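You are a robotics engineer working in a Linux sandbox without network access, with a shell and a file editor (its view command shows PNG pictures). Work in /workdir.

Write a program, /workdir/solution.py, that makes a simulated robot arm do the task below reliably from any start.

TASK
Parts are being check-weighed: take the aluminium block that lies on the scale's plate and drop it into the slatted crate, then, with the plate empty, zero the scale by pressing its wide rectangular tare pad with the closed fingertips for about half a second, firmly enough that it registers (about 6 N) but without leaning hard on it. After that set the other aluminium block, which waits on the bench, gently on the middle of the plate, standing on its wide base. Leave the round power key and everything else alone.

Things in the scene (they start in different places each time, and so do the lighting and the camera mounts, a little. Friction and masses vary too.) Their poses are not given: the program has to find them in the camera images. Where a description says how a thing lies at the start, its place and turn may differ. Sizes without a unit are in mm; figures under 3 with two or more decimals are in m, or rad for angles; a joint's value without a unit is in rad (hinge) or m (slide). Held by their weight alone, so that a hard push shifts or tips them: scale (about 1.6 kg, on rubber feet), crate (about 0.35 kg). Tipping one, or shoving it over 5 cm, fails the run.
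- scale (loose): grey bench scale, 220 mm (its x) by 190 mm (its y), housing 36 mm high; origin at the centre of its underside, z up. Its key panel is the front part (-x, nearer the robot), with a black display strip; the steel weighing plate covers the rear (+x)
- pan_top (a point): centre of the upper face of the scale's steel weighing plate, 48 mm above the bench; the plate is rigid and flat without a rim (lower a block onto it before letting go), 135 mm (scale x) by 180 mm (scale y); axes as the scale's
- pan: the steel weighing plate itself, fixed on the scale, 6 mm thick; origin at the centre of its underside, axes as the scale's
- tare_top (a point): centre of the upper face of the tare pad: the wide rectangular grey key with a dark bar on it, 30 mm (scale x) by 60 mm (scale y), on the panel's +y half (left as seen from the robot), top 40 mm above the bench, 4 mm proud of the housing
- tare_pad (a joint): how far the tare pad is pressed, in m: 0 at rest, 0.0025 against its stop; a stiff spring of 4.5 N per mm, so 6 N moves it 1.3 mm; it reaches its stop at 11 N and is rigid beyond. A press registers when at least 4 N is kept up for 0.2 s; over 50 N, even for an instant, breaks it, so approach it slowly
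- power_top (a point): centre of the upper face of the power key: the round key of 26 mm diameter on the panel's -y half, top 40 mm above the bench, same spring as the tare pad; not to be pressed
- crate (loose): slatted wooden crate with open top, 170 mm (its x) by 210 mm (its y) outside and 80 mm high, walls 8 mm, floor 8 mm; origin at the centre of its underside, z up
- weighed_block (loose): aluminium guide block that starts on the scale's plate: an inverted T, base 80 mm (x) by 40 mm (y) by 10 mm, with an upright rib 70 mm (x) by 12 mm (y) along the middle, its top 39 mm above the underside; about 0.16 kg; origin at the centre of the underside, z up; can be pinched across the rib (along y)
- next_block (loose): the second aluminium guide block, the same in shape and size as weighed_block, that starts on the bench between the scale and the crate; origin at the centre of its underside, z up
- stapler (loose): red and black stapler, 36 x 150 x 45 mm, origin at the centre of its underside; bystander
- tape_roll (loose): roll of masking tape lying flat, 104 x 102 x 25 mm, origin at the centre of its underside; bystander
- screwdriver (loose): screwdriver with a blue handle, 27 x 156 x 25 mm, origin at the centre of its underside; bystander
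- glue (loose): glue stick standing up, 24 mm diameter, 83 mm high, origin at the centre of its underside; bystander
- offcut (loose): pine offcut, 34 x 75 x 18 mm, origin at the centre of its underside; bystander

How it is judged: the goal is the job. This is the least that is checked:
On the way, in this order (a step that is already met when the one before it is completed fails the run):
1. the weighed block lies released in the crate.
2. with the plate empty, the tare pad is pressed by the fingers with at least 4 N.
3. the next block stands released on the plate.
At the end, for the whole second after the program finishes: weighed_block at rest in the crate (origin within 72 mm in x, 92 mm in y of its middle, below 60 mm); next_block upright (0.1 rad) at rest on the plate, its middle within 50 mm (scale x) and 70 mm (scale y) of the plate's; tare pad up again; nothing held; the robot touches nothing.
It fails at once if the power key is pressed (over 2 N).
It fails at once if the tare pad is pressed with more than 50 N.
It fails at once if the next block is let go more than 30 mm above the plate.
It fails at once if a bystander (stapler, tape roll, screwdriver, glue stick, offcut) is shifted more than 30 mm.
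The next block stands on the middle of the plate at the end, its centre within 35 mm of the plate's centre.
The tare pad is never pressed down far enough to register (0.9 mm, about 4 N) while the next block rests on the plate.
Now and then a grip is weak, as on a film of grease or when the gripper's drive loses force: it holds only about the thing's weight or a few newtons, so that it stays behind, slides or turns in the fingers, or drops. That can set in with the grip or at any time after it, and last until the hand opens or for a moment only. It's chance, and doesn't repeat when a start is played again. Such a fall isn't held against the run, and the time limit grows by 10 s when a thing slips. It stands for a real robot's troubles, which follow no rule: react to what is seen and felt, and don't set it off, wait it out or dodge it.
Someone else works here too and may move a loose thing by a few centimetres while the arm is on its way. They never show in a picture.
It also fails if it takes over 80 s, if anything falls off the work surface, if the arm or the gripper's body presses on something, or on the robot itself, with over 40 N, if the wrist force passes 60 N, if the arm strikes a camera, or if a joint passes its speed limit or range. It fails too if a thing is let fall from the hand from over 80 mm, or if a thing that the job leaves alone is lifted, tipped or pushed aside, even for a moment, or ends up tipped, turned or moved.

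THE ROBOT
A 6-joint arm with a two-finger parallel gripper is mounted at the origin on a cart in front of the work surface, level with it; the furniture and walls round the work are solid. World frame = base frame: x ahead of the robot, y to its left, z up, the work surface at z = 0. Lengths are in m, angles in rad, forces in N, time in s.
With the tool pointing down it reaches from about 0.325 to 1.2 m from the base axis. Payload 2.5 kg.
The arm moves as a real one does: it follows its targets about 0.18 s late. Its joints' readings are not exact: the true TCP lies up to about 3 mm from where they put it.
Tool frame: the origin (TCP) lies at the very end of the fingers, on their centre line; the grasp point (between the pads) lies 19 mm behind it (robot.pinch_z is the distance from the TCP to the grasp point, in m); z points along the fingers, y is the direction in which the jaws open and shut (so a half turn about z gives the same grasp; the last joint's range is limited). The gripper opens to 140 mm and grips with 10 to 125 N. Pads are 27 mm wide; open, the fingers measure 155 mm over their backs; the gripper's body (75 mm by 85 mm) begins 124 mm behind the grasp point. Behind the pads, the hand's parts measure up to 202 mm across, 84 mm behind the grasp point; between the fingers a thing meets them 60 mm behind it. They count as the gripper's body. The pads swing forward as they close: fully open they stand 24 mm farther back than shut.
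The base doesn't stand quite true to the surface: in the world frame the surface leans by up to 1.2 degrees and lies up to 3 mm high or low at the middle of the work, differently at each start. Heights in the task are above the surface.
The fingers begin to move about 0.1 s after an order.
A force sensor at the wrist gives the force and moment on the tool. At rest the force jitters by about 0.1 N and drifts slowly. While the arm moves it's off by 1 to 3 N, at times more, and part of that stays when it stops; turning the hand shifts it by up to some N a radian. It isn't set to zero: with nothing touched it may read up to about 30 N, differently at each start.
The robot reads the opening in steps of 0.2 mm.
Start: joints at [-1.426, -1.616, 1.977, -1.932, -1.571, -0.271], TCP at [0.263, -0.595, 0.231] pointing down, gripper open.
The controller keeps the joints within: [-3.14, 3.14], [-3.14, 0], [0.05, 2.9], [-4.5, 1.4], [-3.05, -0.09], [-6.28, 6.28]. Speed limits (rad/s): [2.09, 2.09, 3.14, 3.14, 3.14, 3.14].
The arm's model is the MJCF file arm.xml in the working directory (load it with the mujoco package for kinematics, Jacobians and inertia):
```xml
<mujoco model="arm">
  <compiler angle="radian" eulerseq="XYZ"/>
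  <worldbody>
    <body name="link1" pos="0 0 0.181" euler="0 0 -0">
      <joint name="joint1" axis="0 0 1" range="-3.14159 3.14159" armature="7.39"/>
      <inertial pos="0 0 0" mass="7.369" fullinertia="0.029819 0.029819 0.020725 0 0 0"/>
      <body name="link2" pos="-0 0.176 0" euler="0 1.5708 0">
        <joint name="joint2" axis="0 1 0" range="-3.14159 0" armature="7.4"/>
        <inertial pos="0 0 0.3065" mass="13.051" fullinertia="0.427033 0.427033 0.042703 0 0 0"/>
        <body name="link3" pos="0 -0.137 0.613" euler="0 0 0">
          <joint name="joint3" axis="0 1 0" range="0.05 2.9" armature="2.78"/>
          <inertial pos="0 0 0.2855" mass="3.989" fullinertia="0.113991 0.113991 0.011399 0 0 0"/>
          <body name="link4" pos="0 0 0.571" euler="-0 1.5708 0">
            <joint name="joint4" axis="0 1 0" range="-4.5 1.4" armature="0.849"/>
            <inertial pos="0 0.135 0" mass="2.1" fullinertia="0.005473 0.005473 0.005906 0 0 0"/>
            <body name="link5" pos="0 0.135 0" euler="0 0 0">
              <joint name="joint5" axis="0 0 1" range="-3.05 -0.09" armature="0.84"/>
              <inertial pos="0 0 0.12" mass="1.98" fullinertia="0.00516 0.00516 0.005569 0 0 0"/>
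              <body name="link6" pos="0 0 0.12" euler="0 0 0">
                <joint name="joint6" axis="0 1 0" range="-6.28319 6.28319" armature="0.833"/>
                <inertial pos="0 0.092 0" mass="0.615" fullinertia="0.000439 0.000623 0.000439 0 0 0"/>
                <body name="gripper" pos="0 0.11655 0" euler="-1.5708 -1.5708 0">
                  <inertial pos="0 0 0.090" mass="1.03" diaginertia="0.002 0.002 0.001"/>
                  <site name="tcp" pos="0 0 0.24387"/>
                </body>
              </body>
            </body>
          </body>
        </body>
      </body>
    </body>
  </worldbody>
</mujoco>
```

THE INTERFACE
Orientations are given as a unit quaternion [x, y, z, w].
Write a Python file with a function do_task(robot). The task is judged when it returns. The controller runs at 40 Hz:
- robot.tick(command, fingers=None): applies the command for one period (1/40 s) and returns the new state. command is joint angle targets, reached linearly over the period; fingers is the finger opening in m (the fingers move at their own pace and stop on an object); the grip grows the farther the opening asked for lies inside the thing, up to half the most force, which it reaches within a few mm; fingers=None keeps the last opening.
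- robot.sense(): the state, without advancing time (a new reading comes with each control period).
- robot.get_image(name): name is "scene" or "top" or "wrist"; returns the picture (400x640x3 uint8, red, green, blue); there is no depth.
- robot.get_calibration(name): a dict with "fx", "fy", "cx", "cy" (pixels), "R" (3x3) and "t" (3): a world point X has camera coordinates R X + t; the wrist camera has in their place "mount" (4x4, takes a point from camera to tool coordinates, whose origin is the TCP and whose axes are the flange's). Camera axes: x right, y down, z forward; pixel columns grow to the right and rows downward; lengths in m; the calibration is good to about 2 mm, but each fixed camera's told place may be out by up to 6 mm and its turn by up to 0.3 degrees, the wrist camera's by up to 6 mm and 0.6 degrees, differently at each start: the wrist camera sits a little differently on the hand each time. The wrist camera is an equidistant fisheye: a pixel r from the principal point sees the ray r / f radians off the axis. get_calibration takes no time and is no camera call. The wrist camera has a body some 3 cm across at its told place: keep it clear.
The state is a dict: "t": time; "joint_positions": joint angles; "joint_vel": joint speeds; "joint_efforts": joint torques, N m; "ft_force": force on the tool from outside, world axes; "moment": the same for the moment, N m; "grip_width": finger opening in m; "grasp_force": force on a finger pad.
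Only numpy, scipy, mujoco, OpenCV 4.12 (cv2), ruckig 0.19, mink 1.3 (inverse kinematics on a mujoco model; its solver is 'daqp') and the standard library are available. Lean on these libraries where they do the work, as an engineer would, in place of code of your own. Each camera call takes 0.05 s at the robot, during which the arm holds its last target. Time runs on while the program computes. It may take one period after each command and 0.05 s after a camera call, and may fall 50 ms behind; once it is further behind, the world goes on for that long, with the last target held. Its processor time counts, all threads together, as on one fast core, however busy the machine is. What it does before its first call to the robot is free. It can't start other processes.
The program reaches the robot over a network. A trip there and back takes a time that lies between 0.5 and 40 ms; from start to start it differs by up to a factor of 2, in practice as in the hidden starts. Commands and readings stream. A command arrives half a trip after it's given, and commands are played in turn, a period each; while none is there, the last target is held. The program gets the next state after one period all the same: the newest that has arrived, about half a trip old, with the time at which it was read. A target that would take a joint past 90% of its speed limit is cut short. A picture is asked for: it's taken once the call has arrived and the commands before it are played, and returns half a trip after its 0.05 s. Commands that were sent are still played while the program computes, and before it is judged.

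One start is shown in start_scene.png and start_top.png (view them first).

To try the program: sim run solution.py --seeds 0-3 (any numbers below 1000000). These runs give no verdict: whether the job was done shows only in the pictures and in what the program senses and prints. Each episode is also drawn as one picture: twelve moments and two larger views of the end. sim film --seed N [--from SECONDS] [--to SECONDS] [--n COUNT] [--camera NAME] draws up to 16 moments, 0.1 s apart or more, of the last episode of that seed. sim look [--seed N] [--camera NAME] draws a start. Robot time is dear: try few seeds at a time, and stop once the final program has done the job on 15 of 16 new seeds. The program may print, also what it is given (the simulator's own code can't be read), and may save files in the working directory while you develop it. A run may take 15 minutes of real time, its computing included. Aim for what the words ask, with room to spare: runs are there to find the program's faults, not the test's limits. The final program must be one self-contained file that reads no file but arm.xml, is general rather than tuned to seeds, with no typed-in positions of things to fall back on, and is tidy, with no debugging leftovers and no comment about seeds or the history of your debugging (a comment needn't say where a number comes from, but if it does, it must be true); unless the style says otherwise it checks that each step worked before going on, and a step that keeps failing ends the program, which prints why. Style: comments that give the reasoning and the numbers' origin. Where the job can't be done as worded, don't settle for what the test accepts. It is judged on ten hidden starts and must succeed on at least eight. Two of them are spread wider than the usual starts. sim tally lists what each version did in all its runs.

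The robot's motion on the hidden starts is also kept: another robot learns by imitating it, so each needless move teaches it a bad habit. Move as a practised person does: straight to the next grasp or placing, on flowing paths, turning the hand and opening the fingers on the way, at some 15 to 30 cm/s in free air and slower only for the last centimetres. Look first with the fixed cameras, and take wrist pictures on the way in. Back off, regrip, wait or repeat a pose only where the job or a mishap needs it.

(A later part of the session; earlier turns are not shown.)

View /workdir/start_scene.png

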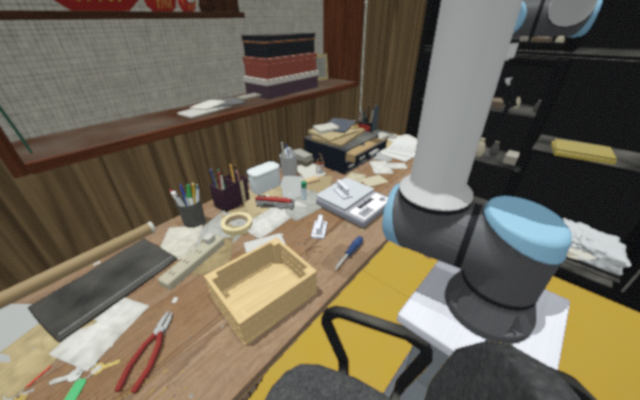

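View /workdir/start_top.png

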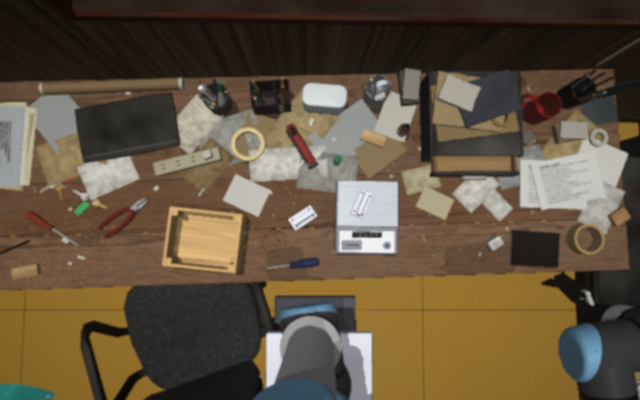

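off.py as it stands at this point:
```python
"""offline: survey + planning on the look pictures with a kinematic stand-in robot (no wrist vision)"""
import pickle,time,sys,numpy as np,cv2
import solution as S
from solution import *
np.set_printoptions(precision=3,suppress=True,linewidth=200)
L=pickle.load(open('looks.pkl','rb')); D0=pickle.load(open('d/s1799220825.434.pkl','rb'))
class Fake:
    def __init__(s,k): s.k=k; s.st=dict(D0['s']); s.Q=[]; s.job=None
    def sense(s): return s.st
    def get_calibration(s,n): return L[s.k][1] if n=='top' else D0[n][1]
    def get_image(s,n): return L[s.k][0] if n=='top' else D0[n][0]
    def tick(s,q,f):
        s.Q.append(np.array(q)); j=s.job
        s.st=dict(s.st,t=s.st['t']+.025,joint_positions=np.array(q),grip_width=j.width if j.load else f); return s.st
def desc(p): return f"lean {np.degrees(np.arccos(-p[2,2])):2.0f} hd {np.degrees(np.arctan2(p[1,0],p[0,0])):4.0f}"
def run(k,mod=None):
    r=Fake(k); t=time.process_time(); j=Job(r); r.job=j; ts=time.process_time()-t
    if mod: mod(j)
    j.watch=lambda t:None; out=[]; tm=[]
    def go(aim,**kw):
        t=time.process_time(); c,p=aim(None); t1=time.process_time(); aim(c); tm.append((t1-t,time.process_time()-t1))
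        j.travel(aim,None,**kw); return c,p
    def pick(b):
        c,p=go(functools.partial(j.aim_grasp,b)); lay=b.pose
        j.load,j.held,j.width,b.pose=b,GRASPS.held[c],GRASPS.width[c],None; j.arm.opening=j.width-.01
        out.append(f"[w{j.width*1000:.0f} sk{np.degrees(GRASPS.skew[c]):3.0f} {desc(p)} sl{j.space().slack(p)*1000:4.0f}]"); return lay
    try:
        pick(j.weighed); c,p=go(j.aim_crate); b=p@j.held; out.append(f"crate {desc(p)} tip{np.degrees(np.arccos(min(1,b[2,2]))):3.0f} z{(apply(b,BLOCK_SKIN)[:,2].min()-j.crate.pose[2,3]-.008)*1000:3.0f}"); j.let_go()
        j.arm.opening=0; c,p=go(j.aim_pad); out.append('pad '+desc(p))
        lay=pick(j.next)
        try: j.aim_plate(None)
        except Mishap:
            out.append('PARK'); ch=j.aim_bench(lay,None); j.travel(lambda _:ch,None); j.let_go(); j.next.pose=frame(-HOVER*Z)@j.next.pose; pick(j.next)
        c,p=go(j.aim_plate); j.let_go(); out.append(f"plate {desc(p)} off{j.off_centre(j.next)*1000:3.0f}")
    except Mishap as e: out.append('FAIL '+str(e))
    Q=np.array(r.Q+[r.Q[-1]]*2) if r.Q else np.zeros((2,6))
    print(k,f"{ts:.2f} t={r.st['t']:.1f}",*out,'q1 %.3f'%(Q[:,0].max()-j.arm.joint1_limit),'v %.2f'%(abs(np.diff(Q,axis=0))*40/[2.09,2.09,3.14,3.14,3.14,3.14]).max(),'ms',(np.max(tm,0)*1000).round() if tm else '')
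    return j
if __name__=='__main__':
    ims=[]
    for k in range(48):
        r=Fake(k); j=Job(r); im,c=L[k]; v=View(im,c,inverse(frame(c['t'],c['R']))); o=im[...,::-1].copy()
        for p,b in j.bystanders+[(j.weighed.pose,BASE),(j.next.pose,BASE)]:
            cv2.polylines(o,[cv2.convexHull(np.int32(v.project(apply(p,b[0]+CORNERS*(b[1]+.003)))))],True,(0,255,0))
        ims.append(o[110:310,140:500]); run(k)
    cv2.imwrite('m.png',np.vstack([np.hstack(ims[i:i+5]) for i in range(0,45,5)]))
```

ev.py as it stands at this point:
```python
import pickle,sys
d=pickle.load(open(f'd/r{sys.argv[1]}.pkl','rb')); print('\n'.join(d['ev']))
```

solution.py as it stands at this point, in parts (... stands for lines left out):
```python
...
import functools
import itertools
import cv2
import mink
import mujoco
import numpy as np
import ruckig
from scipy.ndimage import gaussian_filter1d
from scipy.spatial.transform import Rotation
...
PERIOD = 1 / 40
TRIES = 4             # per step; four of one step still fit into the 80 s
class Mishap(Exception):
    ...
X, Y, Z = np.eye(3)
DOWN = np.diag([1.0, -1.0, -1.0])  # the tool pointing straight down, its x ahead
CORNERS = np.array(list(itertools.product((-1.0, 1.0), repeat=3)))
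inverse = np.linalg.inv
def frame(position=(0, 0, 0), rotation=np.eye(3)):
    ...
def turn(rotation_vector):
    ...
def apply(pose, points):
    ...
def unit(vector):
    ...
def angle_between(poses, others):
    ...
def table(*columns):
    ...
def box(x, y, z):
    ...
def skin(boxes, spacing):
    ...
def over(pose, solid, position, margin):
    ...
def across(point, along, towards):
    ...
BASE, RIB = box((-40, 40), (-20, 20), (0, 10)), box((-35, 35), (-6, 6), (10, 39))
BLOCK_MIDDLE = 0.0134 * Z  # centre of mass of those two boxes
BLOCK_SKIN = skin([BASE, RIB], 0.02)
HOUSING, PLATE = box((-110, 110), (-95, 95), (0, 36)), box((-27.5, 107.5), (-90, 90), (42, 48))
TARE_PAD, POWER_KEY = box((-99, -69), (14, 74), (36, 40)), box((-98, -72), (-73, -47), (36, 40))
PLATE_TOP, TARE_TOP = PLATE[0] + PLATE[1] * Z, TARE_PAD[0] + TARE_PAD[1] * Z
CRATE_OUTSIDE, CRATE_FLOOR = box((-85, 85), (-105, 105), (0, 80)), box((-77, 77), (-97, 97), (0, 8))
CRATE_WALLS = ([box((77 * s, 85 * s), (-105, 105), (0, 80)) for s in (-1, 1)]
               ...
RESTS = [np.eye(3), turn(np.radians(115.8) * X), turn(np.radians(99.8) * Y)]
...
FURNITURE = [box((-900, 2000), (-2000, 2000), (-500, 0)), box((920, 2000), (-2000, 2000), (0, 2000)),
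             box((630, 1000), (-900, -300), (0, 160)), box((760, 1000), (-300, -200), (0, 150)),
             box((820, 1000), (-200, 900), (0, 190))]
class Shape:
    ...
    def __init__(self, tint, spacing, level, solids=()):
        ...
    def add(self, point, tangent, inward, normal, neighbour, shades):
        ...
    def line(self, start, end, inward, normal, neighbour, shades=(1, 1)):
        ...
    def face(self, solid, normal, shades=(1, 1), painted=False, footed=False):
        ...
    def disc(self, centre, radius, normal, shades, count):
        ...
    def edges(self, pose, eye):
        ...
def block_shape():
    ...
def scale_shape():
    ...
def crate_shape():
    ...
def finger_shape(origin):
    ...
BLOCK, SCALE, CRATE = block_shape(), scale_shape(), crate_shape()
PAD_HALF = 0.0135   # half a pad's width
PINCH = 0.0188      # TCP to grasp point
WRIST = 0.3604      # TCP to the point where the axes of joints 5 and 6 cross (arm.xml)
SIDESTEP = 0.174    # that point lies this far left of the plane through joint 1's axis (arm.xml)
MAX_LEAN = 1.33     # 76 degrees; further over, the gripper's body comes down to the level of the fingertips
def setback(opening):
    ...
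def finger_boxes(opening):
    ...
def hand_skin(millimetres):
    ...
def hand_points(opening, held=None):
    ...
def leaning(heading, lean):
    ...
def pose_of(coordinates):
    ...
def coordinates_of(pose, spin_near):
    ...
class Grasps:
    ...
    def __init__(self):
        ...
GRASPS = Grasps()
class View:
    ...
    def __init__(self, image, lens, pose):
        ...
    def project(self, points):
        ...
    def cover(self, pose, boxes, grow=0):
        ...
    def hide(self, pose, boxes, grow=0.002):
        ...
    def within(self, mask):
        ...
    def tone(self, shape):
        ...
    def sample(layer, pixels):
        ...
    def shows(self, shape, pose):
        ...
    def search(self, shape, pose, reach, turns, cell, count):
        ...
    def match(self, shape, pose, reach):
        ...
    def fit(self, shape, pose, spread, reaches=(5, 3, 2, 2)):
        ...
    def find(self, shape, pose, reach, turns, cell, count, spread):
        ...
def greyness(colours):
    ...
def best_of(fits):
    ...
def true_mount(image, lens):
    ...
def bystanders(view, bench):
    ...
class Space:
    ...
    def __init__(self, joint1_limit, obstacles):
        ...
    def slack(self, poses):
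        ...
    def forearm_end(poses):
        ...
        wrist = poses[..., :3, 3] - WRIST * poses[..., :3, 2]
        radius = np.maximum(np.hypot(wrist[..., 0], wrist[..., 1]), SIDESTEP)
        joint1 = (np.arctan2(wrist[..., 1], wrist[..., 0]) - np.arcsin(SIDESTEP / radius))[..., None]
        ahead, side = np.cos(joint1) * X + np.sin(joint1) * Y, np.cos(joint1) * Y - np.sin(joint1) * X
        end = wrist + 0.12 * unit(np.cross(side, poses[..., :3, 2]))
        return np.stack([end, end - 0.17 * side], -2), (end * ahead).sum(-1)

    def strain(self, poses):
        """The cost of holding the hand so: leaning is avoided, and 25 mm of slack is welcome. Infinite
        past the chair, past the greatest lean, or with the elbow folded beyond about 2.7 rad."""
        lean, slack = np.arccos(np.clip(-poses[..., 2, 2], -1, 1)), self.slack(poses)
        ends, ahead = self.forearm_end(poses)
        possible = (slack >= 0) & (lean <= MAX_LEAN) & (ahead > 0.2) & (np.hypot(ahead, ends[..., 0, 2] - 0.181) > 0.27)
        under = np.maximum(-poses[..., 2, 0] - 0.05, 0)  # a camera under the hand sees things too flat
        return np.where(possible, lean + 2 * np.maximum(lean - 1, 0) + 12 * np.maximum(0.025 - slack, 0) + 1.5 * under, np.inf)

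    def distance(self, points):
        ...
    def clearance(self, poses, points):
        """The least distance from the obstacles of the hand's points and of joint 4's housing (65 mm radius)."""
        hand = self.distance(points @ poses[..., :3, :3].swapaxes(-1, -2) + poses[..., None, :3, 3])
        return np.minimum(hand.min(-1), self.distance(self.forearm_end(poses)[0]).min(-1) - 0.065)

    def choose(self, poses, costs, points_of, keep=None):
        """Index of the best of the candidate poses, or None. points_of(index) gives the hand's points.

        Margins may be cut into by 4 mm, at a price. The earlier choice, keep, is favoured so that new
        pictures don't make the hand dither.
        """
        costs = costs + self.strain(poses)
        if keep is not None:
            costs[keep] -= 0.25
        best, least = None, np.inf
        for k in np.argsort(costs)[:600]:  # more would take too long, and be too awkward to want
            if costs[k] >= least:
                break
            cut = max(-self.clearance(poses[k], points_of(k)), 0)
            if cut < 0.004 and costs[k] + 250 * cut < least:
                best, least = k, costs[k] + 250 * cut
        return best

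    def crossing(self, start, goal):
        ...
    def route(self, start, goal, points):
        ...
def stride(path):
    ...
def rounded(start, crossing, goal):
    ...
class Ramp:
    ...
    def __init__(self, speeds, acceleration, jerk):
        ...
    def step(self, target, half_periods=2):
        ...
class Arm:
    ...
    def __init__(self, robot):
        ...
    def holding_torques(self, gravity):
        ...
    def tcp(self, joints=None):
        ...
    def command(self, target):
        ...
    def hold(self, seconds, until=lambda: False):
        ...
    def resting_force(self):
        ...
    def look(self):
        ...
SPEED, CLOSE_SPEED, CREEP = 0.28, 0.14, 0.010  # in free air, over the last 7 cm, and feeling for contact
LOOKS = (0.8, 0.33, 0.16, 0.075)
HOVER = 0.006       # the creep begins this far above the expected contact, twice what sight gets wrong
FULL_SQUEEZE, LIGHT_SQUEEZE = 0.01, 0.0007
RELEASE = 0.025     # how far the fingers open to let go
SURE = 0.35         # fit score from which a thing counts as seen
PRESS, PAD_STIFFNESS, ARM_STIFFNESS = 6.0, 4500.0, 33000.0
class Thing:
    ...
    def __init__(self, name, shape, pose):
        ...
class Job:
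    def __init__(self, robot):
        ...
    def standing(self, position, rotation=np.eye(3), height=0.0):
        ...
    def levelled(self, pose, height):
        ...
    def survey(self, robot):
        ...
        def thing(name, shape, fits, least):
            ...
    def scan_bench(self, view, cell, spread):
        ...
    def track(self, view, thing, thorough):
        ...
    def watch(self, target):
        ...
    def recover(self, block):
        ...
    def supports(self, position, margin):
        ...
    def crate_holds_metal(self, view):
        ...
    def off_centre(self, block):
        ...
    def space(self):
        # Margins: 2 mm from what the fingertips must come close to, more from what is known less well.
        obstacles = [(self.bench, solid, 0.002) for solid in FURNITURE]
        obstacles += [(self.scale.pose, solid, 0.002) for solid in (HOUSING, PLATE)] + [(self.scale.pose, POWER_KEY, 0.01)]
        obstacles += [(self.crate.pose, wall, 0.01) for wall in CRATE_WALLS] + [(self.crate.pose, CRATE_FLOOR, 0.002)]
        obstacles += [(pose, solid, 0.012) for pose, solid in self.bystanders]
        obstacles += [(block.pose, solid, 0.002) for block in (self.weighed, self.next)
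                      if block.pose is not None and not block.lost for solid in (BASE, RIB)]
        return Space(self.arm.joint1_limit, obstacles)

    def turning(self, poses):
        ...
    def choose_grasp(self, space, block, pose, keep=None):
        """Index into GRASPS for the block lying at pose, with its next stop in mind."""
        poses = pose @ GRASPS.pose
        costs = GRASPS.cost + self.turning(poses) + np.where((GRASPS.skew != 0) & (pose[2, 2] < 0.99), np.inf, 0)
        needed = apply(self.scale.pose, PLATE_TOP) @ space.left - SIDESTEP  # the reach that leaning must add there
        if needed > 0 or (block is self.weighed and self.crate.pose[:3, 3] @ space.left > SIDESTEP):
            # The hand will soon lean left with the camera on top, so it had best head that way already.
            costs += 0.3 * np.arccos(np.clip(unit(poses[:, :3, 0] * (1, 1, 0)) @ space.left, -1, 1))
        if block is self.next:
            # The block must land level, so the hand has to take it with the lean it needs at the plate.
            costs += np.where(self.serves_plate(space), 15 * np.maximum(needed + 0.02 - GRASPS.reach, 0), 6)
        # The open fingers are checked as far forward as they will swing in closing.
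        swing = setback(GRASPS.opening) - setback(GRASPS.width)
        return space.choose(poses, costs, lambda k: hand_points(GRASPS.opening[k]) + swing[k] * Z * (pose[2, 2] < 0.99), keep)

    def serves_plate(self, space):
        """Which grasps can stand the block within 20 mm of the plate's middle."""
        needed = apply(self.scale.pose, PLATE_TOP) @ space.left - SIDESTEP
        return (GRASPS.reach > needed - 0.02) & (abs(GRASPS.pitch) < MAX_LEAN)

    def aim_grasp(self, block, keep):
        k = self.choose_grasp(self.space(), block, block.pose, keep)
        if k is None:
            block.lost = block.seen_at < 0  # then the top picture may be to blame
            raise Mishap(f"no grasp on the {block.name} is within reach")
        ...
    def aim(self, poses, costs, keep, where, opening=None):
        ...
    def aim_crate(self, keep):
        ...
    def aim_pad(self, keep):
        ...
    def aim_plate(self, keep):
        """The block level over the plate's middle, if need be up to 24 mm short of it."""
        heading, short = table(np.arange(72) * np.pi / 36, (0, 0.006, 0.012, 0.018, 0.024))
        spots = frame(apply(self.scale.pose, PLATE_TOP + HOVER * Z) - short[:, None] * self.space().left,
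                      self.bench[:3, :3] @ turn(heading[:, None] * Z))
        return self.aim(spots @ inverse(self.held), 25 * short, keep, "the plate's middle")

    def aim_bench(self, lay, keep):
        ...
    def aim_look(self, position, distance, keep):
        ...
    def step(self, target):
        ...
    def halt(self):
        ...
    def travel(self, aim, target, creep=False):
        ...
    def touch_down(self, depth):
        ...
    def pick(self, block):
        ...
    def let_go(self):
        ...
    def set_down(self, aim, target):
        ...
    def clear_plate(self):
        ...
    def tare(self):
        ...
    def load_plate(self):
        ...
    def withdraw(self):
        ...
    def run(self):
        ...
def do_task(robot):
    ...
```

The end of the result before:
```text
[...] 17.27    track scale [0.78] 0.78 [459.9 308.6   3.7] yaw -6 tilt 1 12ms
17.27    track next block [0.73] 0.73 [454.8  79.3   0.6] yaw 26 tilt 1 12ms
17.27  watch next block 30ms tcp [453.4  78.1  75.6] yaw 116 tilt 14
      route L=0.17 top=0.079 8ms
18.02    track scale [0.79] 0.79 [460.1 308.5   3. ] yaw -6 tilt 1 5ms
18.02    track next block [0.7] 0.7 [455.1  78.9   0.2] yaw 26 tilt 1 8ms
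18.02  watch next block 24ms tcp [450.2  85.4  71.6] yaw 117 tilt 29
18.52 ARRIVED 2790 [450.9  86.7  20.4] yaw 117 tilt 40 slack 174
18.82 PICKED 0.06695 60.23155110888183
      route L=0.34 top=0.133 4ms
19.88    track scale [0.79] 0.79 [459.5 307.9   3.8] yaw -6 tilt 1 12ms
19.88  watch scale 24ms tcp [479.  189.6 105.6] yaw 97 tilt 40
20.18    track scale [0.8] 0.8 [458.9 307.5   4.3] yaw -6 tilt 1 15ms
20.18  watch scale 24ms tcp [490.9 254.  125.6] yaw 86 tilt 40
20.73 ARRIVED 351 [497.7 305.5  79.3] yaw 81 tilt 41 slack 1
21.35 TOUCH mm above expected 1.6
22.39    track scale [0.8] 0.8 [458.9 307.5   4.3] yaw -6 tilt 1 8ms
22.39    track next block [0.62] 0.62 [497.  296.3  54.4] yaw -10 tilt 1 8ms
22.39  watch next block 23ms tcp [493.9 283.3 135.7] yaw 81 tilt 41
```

```bash
cd /workdir && python3 - <<'E'
import re
s=open('off.py').read()
s=s.replace("c,p=aim(None); t1","c,p,_=aim(None); t1").replace("grip_width=j.width if j.load else f)","grip_width=j.width if j.load else f,grasp_force=60. if j.load else 0.)")
open('off.py','w').write(s)
E
cat > rp.py <<'E'
import pickle,sys,numpy as np
from off import *
d=pickle.load(open(f'd/r{sys.argv[1]}.pkl','rb'))
r=Fake(int(sys.argv[1])); j=Job(r); r.job=j
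up=d['up']; j.arm.joint1_limit=-0.22-2*up[0]+.5*up[1]-.03; j.bench=frame(0.55*up[0]*Z,turn(np.cross(Z,up)))
keep=None
for n,poses,held in d['views']:
    st=d['pics'][n][3]
    if held is not None or st['t']<13 : continue
    for x,(nm,p) in zip((j.scale,j.crate,j.weighed,j.next),poses): x.pose=p
    j.bench=j.bench@frame(apply(inverse(j.bench),j.scale.pose[:3,3])*Z)
    j.arm.target=coordinates_of(j.arm.tcp(st['joint_positions']),0)
    sp=j.space()
    def info(k):
        p=j.next.pose@GRASPS.pose[k]; return f"{k} w{GRASPS.width[k]*1000:.0f} sk{np.degrees(GRASPS.skew[k]):.0f} {desc(p)} cl{sp.clearance(p,hand_points(GRASPS.opening[k]))*1000:.1f} serves {j.serves_plate(sp)[k]} reach-need {(GRASPS.reach[k]-apply(j.scale.pose, PLATE_TOP) @ sp.left + SIDESTEP)*1000:.0f}"
    k=j.choose_grasp(sp,j.next,j.next.pose,keep)
    print(round(st['t'],1),info(k),'| was',info(keep) if keep is not None and k!=keep else '')
    keep=k
E
python3 rp.py 39
```

```text
13.9 962 w12 sk40 lean 41 hd   67 cl-4.0 serves True reach-need -4 | was 
14.2 715 w12 sk0 lean  6 hd   26 cl4.8 serves False reach-need -203 | was 962 w12 sk40 lean 41 hd   67 cl-4.5 serves True reach-need -5
15.0 2790 w70 sk0 lean 40 hd  117 cl-3.3 serves True reach-need -10 | was 715 w12 sk0 lean  6 hd   26 cl4.8 serves False reach-need -203
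16.1 2790 w70 sk0 lean 40 hd  117 cl-3.9 serves True reach-need -10 | was 
16.4 2777 w70 sk0 lean  5 hd  116 cl11.0 serves False reach-need -203 | was 2790 w70 sk0 lean 40 hd  117 cl-4.3 serves True reach-need -10
17.3 2790 w70 sk0 lean 40 hd  117 cl-3.5 serves True reach-need -11 | was 2777 w70 sk0 lean  5 hd  116 cl11.0 serves False reach-need -204
18.0 2790 w70 sk0 lean 40 hd  117 cl-3.9 serves True reach-need -11 | was 
22.4 2795 w70 sk0 lean 51 hd   81 cl11.0 serves True reach-need 26 | was 2790 w70 sk0 lean 41 hd   80 cl11.0 serves True reach-need -9
```

```bash
cd /workdir && python3 - <<'E'
s=open('solution.py').read()
def rep(a,b,n=1):
    global s
    assert s.count(a)==n,(a,s.count(a))
    s=s.replace(a,b)
rep('''    def strain(self, poses):
        """The cost of holding the hand so: leaning is avoided, and 25 mm of slack is welcome. Infinite
        past the chair, past the greatest lean, or with the elbow folded beyond about 2.7 rad."""
        lean, slack = np.arccos(np.clip(-poses[..., 2, 2], -1, 1)), self.slack(poses)
''','''    def strain(self, poses, grace=0.0):
        """The cost of holding the hand so: leaning is avoided, and 25 mm of slack is welcome. Infinite
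        past the chair by more than grace, past the greatest lean, or with the elbow folded beyond 2.7 rad."""
        lean, slack = np.arccos(np.clip(-poses[..., 2, 2], -1, 1)), self.slack(poses) + grace
''')
rep('''        Margins may be cut into by 4 mm, at a price. The earlier choice, keep, is favoured so that new
        pictures don't make the hand dither.
        """
        costs = costs + self.strain(poses)
        if keep is not None:
            costs[keep] -= 0.25
        best, least = None, np.inf
''','''        Margins may be cut into by 4 mm, at a price. New pictures mustn't make the hand dither, so the
        earlier choice, keep, gets a head start and is forgiven the 3 mm by which pictures disagree.
        (If it is then past joint 1's limit, the inverse kinematics lean the hand a little further.)
        """
        grace, best, least = 0.003, None, np.inf
        if keep is not None:
            cut = max(-self.clearance(poses[keep], points_of(keep)) - grace, 0)
            if cut < 0.004:
                least = costs[keep] + self.strain(poses[keep], grace) + 250 * cut - 0.5
                best = keep if np.isfinite(least) else None
            costs = costs + 0.5 * angle_between(poses, poses[keep])  # if it must go, then for a similar one
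        costs = costs + self.strain(poses)
''')
rep('''        # Margins: 2 mm from what the fingertips must come close to, more from what is known less well.
        obstacles = [(self.bench, solid, 0.002) for solid in FURNITURE]
        obstacles += [(self.scale.pose, solid, 0.002) for solid in (HOUSING, PLATE)] + [(self.scale.pose, POWER_KEY, 0.01)]
        obstacles += [(self.crate.pose, wall, 0.01) for wall in CRATE_WALLS] + [(self.crate.pose, CRATE_FLOOR, 0.002)]
        obstacles += [(pose, solid, 0.012) for pose, solid in self.bystanders]
        obstacles += [(block.pose, solid, 0.002) for block in (self.weighed, self.next)
''','''        # Margins: 4 mm from what the fingertips must come close to, more from what they never need near.
        obstacles = [(self.bench, solid, 0.004) for solid in FURNITURE]
        obstacles += [(self.scale.pose, solid, 0.004) for solid in (HOUSING, PLATE)] + [(self.scale.pose, POWER_KEY, 0.012)]
        obstacles += [(self.crate.pose, wall, 0.01) for wall in CRATE_WALLS] + [(self.crate.pose, CRATE_FLOOR, 0.004)]
        obstacles += [(pose, solid, 0.012) for pose, solid in self.bystanders]
        obstacles += [(block.pose, solid, 0.004) for block in (self.weighed, self.next)
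''')
rep('''            costs += np.where(self.serves_plate(space), 15 * np.maximum(needed + 0.02 - GRASPS.reach, 0), 6)
''','''            costs += np.where(self.serves_plate(space, keep), 15 * np.maximum(needed + 0.02 - GRASPS.reach, 0), 6)
''')
rep('''    def serves_plate(self, space):
        """Which grasps can stand the block within 20 mm of the plate's middle."""
        needed = apply(self.scale.pose, PLATE_TOP) @ space.left - SIDESTEP
        return (GRASPS.reach > needed - 0.02) & (abs(GRASPS.pitch) < MAX_LEAN)
''','''    def serves_plate(self, space, keep=None):
        """Which grasps can stand the block within 20 mm of the plate's middle (23 mm, if already chosen)."""
        needed = apply(self.scale.pose, PLATE_TOP) @ space.left - SIDESTEP
        short = 0.02 + 0.003 * (np.arange(len(GRASPS.reach)) == keep)
        return (GRASPS.reach > needed - short) & (abs(GRASPS.pitch) < MAX_LEAN)
''')
rep('''if need be up to 24 mm short of it."""
        heading, short = table(np.arange(72) * np.pi / 36, (0, 0.006, 0.012, 0.018, 0.024))''','''if need be up to 26 mm short of it."""
        heading, short = table(np.arange(72) * np.pi / 36, (0, 0.006, 0.012, 0.017, 0.022, 0.026))''')
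open('solution.py','w').write(s)
E
python3 rp.py 39; python3 off.py
```

```text
13.9 962 w12 sk40 lean 41 hd   67 cl-4.0 serves True reach-need -4 | was 
14.2 962 w12 sk40 lean 41 hd   67 cl-4.5 serves True reach-need -5 | was 
15.0 962 w12 sk40 lean 41 hd   67 cl-3.3 serves True reach-need -5 | was 
16.1 962 w12 sk40 lean 41 hd   67 cl-3.8 serves True reach-need -5 | was 
16.4 962 w12 sk40 lean 41 hd   66 cl-4.3 serves True reach-need -5 | was 
17.3 962 w12 sk40 lean 41 hd   67 cl-3.5 serves True reach-need -6 | was 
18.0 962 w12 sk40 lean 41 hd   67 cl-3.9 serves True reach-need -6 | was 
22.4 2795 w70 sk0 lean 51 hd   81 cl9.0 serves True reach-need 26 | was 962 w12 sk40 lean 41 hd   30 cl6.9 serves True reach-need -4
0 0.37 t=13.1 [w12 sk  0 lean  1 hd   67 sl 262] crate lean 48 hd   80 tip 48 z 12 pad lean  0 hd   15 [w12 sk  0 lean  1 hd  -31 sl  88] plate lean  1 hd  -30 off  0 q1 -0.016 v 0.48 ms [36. 15.]
1 0.41 t=18.6 [w12 sk-20 lean 60 hd   95 sl   5] crate lean 54 hd  100 tip  6 z 12 pad lean 66 hd   90 [w12 sk-10 lean 50 hd  170 sl 134] plate lean 51 hd   80 off 12 q1 -0.002 v 0.51 ms [18. 21.]
2 0.35 t=12.0 [w12 sk  0 lean  1 hd  -41 sl 214] crate lean 18 hd   60 tip 18 z 12 pad lean  0 hd   45 [w12 sk  0 lean 15 hd   58 sl  40] plate lean 15 hd   60 off  0 q1 -0.045 v 0.27 ms [31. 20.]
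3 0.34 t=16.2 [w12 sk 10 lean 55 hd   65 sl   2] crate lean 48 hd   60 tip  7 z 12 pad lean 54 hd   90 [w12 sk  0 lean 50 hd  138 sl  86] plate lean 51 hd   85 off  0 q1 -0.004 v 0.59 ms [10. 15.]
4 0.33 t=11.9 [w12 sk  0 lean  1 hd   12 sl 319] crate lean 12 hd   40 tip 12 z 12 pad lean  0 hd   30 [w12 sk  0 lean  5 hd  -21 sl  86] plate lean  5 hd  -20 off  0 q1 -0.033 v 0.42 ms [31. 32.]
5 0.45 t=17.3 [w70 sk  0 lean 56 hd  104 sl   5] crate lean 36 hd  120 tip 19 z 12 pad lean 58 hd   90 [w12 sk-10 lean 50 hd  180 sl  26] plate lean 51 hd   80 off  0 q1 -0.009 v 0.49 ms [19. 23.]
6 0.33 t=13.6 [w12 sk  0 lean  1 hd   72 sl 159] crate lean 42 hd   80 tip 42 z 12 pad lean  0 hd   30 [w12 sk  0 lean 30 hd   36 sl  19] plate lean 30 hd   35 off  0 q1 -0.039 v 0.28 ms [16. 15.]
7 0.45 t=12.1 [w12 sk  0 lean  1 hd  -46 sl 317] crate lean 18 hd   60 tip 18 z 12 pad lean  0 hd   30 [w70 sk  0 lean  1 hd   24 sl  86] plate lean  1 hd   25 off  0 q1 -0.062 v 0.32 ms [34. 46.]
8 0.31 t=12.0 [w12 sk  0 lean  1 hd   92 sl  88] crate lean 24 hd   80 tip 24 z 12 pad lean  0 hd   60 [w12 sk  0 lean  5 hd   10 sl  30] plate lean  5 hd   10 off  0 q1 -0.029 v 0.44 ms [30. 16.]
9 0.40 t=17.1 [w12 sk-30 lean 60 hd  101 sl   2] crate lean 54 hd  100 tip  6 z 12 pad lean 58 hd   90 [w12 sk-20 lean 50 hd  102 sl 368] plate lean 51 hd   80 off  6 q1 -0.004 v 0.39 ms [39. 14.]
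10 0.34 t=13.5 [w12 sk  0 lean  1 hd   71 sl 250] crate lean 36 hd   80 tip 36 z 12 pad lean  0 hd   30 [w12 sk  0 lean  5 hd   24 sl  18] plate lean  5 hd   25 off  0 q1 -0.039 v 0.28 ms [15. 17.]
11 0.34 t=13.4 [w12 sk  0 lean  1 hd   48 sl 410] crate lean 18 hd   80 tip 18 z 12 pad lean  0 hd   45 [w70 sk  0 lean  1 hd   50 sl  22] plate lean  1 hd   50 off  0 q1 -0.050 v 0.32 ms [28. 31.]
12 0.33 t=13.9 [w12 sk  0 lean 25 hd  102 sl  32] crate lean 24 hd  100 tip  1 z 12 pad lean 26 hd   90 [w12 sk  0 lean 20 hd  105 sl 231] plate lean 20 hd  100 off  0 q1 -0.048 v 0.28 ms [16. 16.]
13 0.32 t=16.1 [w70 sk  0 lean 56 hd   92 sl   6] crate lean 36 hd  100 tip 19 z 12 pad lean 70 hd  105 [w12 sk  0 lean 60 hd   74 sl 224] plate lean 61 hd   80 off  0 q1 -0.002 v 0.34 ms [16. 21.]
14 0.37 t=10.6 [w12 sk  0 lean 40 hd  100 sl  31] crate lean 36 hd  100 tip  4 z 12 pad lean 38 hd   90 FAIL no grasp on the next block is within reach q1 -0.058 v 0.25 ms [16. 16.]
15 0.33 t=14.7 [w12 sk  0 lean 45 hd  108 sl  29] crate lean 42 hd  100 tip  3 z 12 pad lean 42 hd   90 [w70 sk  0 lean 40 hd   86 sl 180] plate lean 41 hd   85 off  0 q1 -0.049 v 0.30 ms [29. 24.]
16 0.32 t=12.5 [w12 sk  0 lean  1 hd   37 sl 334] crate lean 30 hd   80 tip 30 z 12 pad lean  0 hd   30 [w12 sk  0 lean  1 hd   20 sl  80] plate lean  1 hd   20 off  0 q1 -0.044 v 0.27 ms [18. 31.]
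17 0.35 t=13.8 [w12 sk  0 lean  1 hd   44 sl 367] crate lean 36 hd   80 tip 36 z 12 pad lean  0 hd   15 [w12 sk  0 lean  1 hd   71 sl 128] plate lean  1 hd   70 off  0 q1 -0.053 v 0.27 ms [30. 19.]
18 0.33 t=16.4 [w12 sk 40 lean 55 hd   62 sl  15] crate lean 48 hd   60 tip  7 z 12 pad lean 58 hd   90 [w12 sk  0 lean 45 hd   93 sl 353] plate lean 46 hd   85 off  0 q1 -0.027 v 0.59 ms [14. 21.]
19 0.38 t=15.4 [w12 sk  0 lean 50 hd  117 sl  21] crate lean 48 hd  120 tip  2 z 12 pad lean 50 hd   90 [w12 sk  0 lean 40 hd  129 sl 205] plate lean 40 hd   95 off  0 q1 -0.033 v 0.47 ms [16. 15.]
20 0.38 t=16.1 [w70 sk  0 lean 66 hd  101 sl   4] crate lean 42 hd  100 tip 23 z 12 pad lean 58 hd  105 [w12 sk  0 lean 50 hd   92 sl 295] plate lean 51 hd   90 off  0 q1 -0.008 v 0.27 ms [20. 23.]
21 0.33 t=13.1 [w12 sk  0 lean  1 hd  -18 sl 141] crate lean 48 hd   80 tip 48 z 12 pad lean  0 hd   30 [w12 sk  0 lean 20 hd   17 sl  26] plate lean 20 hd   15 off  0 q1 -0.052 v 0.33 ms [30. 24.]
22 0.32 t=13.6 [w12 sk  0 lean 30 hd  101 sl  37] crate lean 30 hd  100 tip  0 z 12 pad lean 30 hd   90 [w12 sk  0 lean 20 hd   51 sl 225] plate lean 20 hd   55 off  0 q1 -0.025 v 0.27 ms [16. 16.]
23 0.41 t=13.4 [w12 sk  0 lean  1 hd   -2 sl 211] crate lean 48 hd   80 tip 48 z 12 pad lean  0 hd   30 [w12 sk  0 lean  5 hd   70 sl  26] plate lean  6 hd   70 off  0 q1 -0.037 v 0.32 ms [19. 31.]
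24 0.32 t=16.5 [w70 sk  0 lean 51 hd   81 sl  19] crate lean 36 hd   80 tip 14 z 12 pad lean 58 hd  105 [w12 sk  0 lean 45 hd   92 sl 347] plate lean 46 hd   85 off  0 q1 -0.008 v 0.40 ms [17. 16.]
25 0.33 t=12.3 [w12 sk  0 lean  1 hd    5 sl 178] crate lean 30 hd   80 tip 30 z 12 pad lean  0 hd   45 [w70 sk  0 lean 15 hd   30 sl  27] plate lean 15 hd   30 off  0 q1 -0.064 v 0.26 ms [19. 36.]
26 0.32 t=12.8 [w12 sk  0 lean  1 hd   95 sl 182] crate lean 36 hd   80 tip 36 z 12 pad lean  0 hd   45 [w12 sk  0 lean  1 hd  -19 sl  58] plate lean  1 hd  -20 off  0 q1 -0.038 v 0.48 ms [16. 17.]
27 0.33 t=15.3 [w70 sk  0 lean 56 hd   77 sl  15] crate lean 36 hd   80 tip 19 z 12 pad lean 54 hd   90 [w70 sk  0 lean 41 hd   93 sl 149] plate lean 41 hd   85 off 12 q1 -0.001 v 0.43 ms [24. 29.]
28 0.51 t=13.5 [w12 sk  0 lean  1 hd   96 sl 157] crate lean 42 hd   80 tip 42 z 12 pad lean  0 hd   30 [w70 sk  0 lean  1 hd   11 sl  50] plate lean  1 hd   10 off  0 q1 -0.026 v 0.32 ms [15. 22.]
29 0.33 t=13.7 [w12 sk  0 lean  1 hd  -51 sl 145] crate lean 42 hd   80 tip 42 z 12 pad lean  0 hd   30 [w12 sk  0 lean 15 hd   79 sl  27] plate lean 16 hd   80 off  0 q1 -0.057 v 0.34 ms [17. 29.]
30 0.43 t=14.0 [w12 sk  0 lean  1 hd  -37 sl 237] crate lean 42 hd   80 tip 42 z 12 pad lean  0 hd   30 [w12 sk  0 lean 15 hd  115 sl  27] plate lean 15 hd  115 off  0 q1 -0.036 v 0.30 ms [27. 17.]
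31 0.32 t=13.7 [w12 sk 10 lean 40 hd   30 sl  32] crate lean 36 hd   40 tip  4 z 12 pad lean 34 hd   75 [w12 sk  0 lean 30 hd   19 sl 125] plate lean 30 hd   50 off  0 q1 -0.052 v 0.47 ms [16. 16.]
32 0.33 t=13.8 [w12 sk  0 lean  1 hd   77 sl 207] crate lean 36 hd   80 tip 36 z 12 pad lean  0 hd   30 [w70 sk  0 lean 10 hd   43 sl  19] plate lean 10 hd   45 off  0 q1 -0.051 v 0.26 ms [32. 24.]
33 0.32 t=14.3 [w12 sk  0 lean  1 hd   85 sl 292] crate lean 42 hd   80 tip 42 z 12 pad lean  0 hd   15 [w12 sk  0 lean 15 hd   23 sl  22] plate lean 15 hd   25 off  0 q1 -0.023 v 0.32 ms [19. 27.]
34 0.35 t=14.1 [w12 sk  0 lean  1 hd   72 sl 331] crate lean 48 hd   80 tip 48 z 12 pad lean  0 hd   15 [w12 sk  0 lean  1 hd    8 sl  82] plate lean  1 hd   10 off  0 q1 -0.024 v 0.34 ms [33. 29.]
35 0.33 t=15.6 [w12 sk  0 lean 40 hd   80 sl  27] crate lean 36 hd   80 tip  4 z 12 pad lean 42 hd   90 [w12 sk  0 lean 45 hd  118 sl 280] plate lean 46 hd   90 off  0 q1 -0.057 v 0.32 ms [16. 17.]
36 0.35 t=12.8 [w12 sk  0 lean  1 hd   47 sl 213] crate lean 24 hd   80 tip 24 z 12 pad lean  0 hd   60 [w12 sk  0 lean 20 hd  103 sl  32] plate lean 20 hd  105 off  0 q1 -0.048 v 0.23 ms [28. 17.]
37 0.36 t=13.6 [w12 sk  0 lean  1 hd    8 sl 387] crate lean 36 hd   80 tip 36 z 12 pad lean  0 hd   15 [w12 sk  0 lean  1 hd   79 sl 105] plate lean  1 hd   80 off  0 q1 -0.042 v 0.27 ms [31. 19.]
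38 0.33 t=12.8 [w12 sk  0 lean  1 hd    6 sl 219] crate lean 36 hd   60 tip 36 z 12 pad lean  0 hd   30 [w12 sk  0 lean 15 hd   47 sl  41] plate lean 15 hd   50 off  0 q1 -0.051 v 0.35 ms [18. 30.]
39 0.35 t=17.5 [w12 sk-20 lean 55 hd  110 sl   7] crate lean 48 hd  100 tip  7 z 12 pad lean 50 hd   90 [w12 sk  0 lean 10 hd   26 sl  22] PARK [w12 sk 40 lean 41 hd   70 sl 218] plate lean 41 hd   70 off 12 q1 -0.004 v 0.68 ms [88. 22.]
40 0.33 t=14.8 [w70 sk  0 lean 36 hd   82 sl  34] crate lean 30 hd   80 tip  5 z 12 pad lean 34 hd   75 [w12 sk  0 lean 25 hd  131 sl 182] plate lean 26 hd   90 off  0 q1 -0.037 v 0.36 ms [16. 16.]
41 0.35 t=12.4 [w12 sk  0 lean  1 hd   22 sl 194] crate lean 36 hd   60 tip 36 z 12 pad lean  0 hd   30 [w70 sk  0 lean  5 hd   15 sl  19] plate lean  5 hd   15 off  0 q1 -0.041 v 0.33 ms [17. 28.]
42 0.34 t=14.7 [w12 sk  0 lean  1 hd  -48 sl 421] crate lean 36 hd   80 tip 36 z 12 pad lean  0 hd   15 [w12 sk  0 lean 10 hd  109 sl  23] plate lean 10 hd  110 off  0 q1 -0.039 v 0.28 ms [19. 30.]
43 0.33 t=12.8 [w12 sk  0 lean  1 hd   -3 sl 248] crate lean 36 hd   60 tip 36 z 12 pad lean  0 hd   30 [w12 sk  0 lean 10 hd   75 sl  27] plate lean 11 hd   75 off  0 q1 -0.073 v 0.33 ms [30. 29.]
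44 0.34 t=11.9 [w12 sk  0 lean  1 hd   -6 sl 187] crate lean 30 hd   60 tip 30 z 12 pad lean  0 hd   30 [w70 sk  0 lean  1 hd   14 sl  51] plate lean  1 hd   15 off  0 q1 -0.073 v 0.29 ms [19. 32.]
45 0.35 t=15.0 [w12 sk  0 lean  1 hd  -77 sl 370] crate lean 36 hd   80 tip 36 z 12 pad lean  0 hd   15 [w70 sk  0 lean 15 hd   47 sl  34] plate lean 15 hd   45 off  0 q1 -0.029 v 0.34 ms [31. 19.]
46 0.33 t=13.7 [w12 sk  0 lean  1 hd  -70 sl 274] crate lean 48 hd   80 tip 48 z 12 pad lean  0 hd   15 [w12 sk  0 lean  1 hd   65 sl  56] plate lean  1 hd   65 off  0 q1 -0.042 v 0.33 ms [31. 32.]
47 0.33 t=13.5 [w12 sk  0 lean  1 hd   31 sl 383] crate lean 30 hd   80 tip 30 z 12 pad lean  0 hd   30 [w12 sk  0 lean 15 hd   17 sl  25] plate lean 15 hd   15 off  0 q1 -0.050 v 0.28 ms [30. 18.]
```

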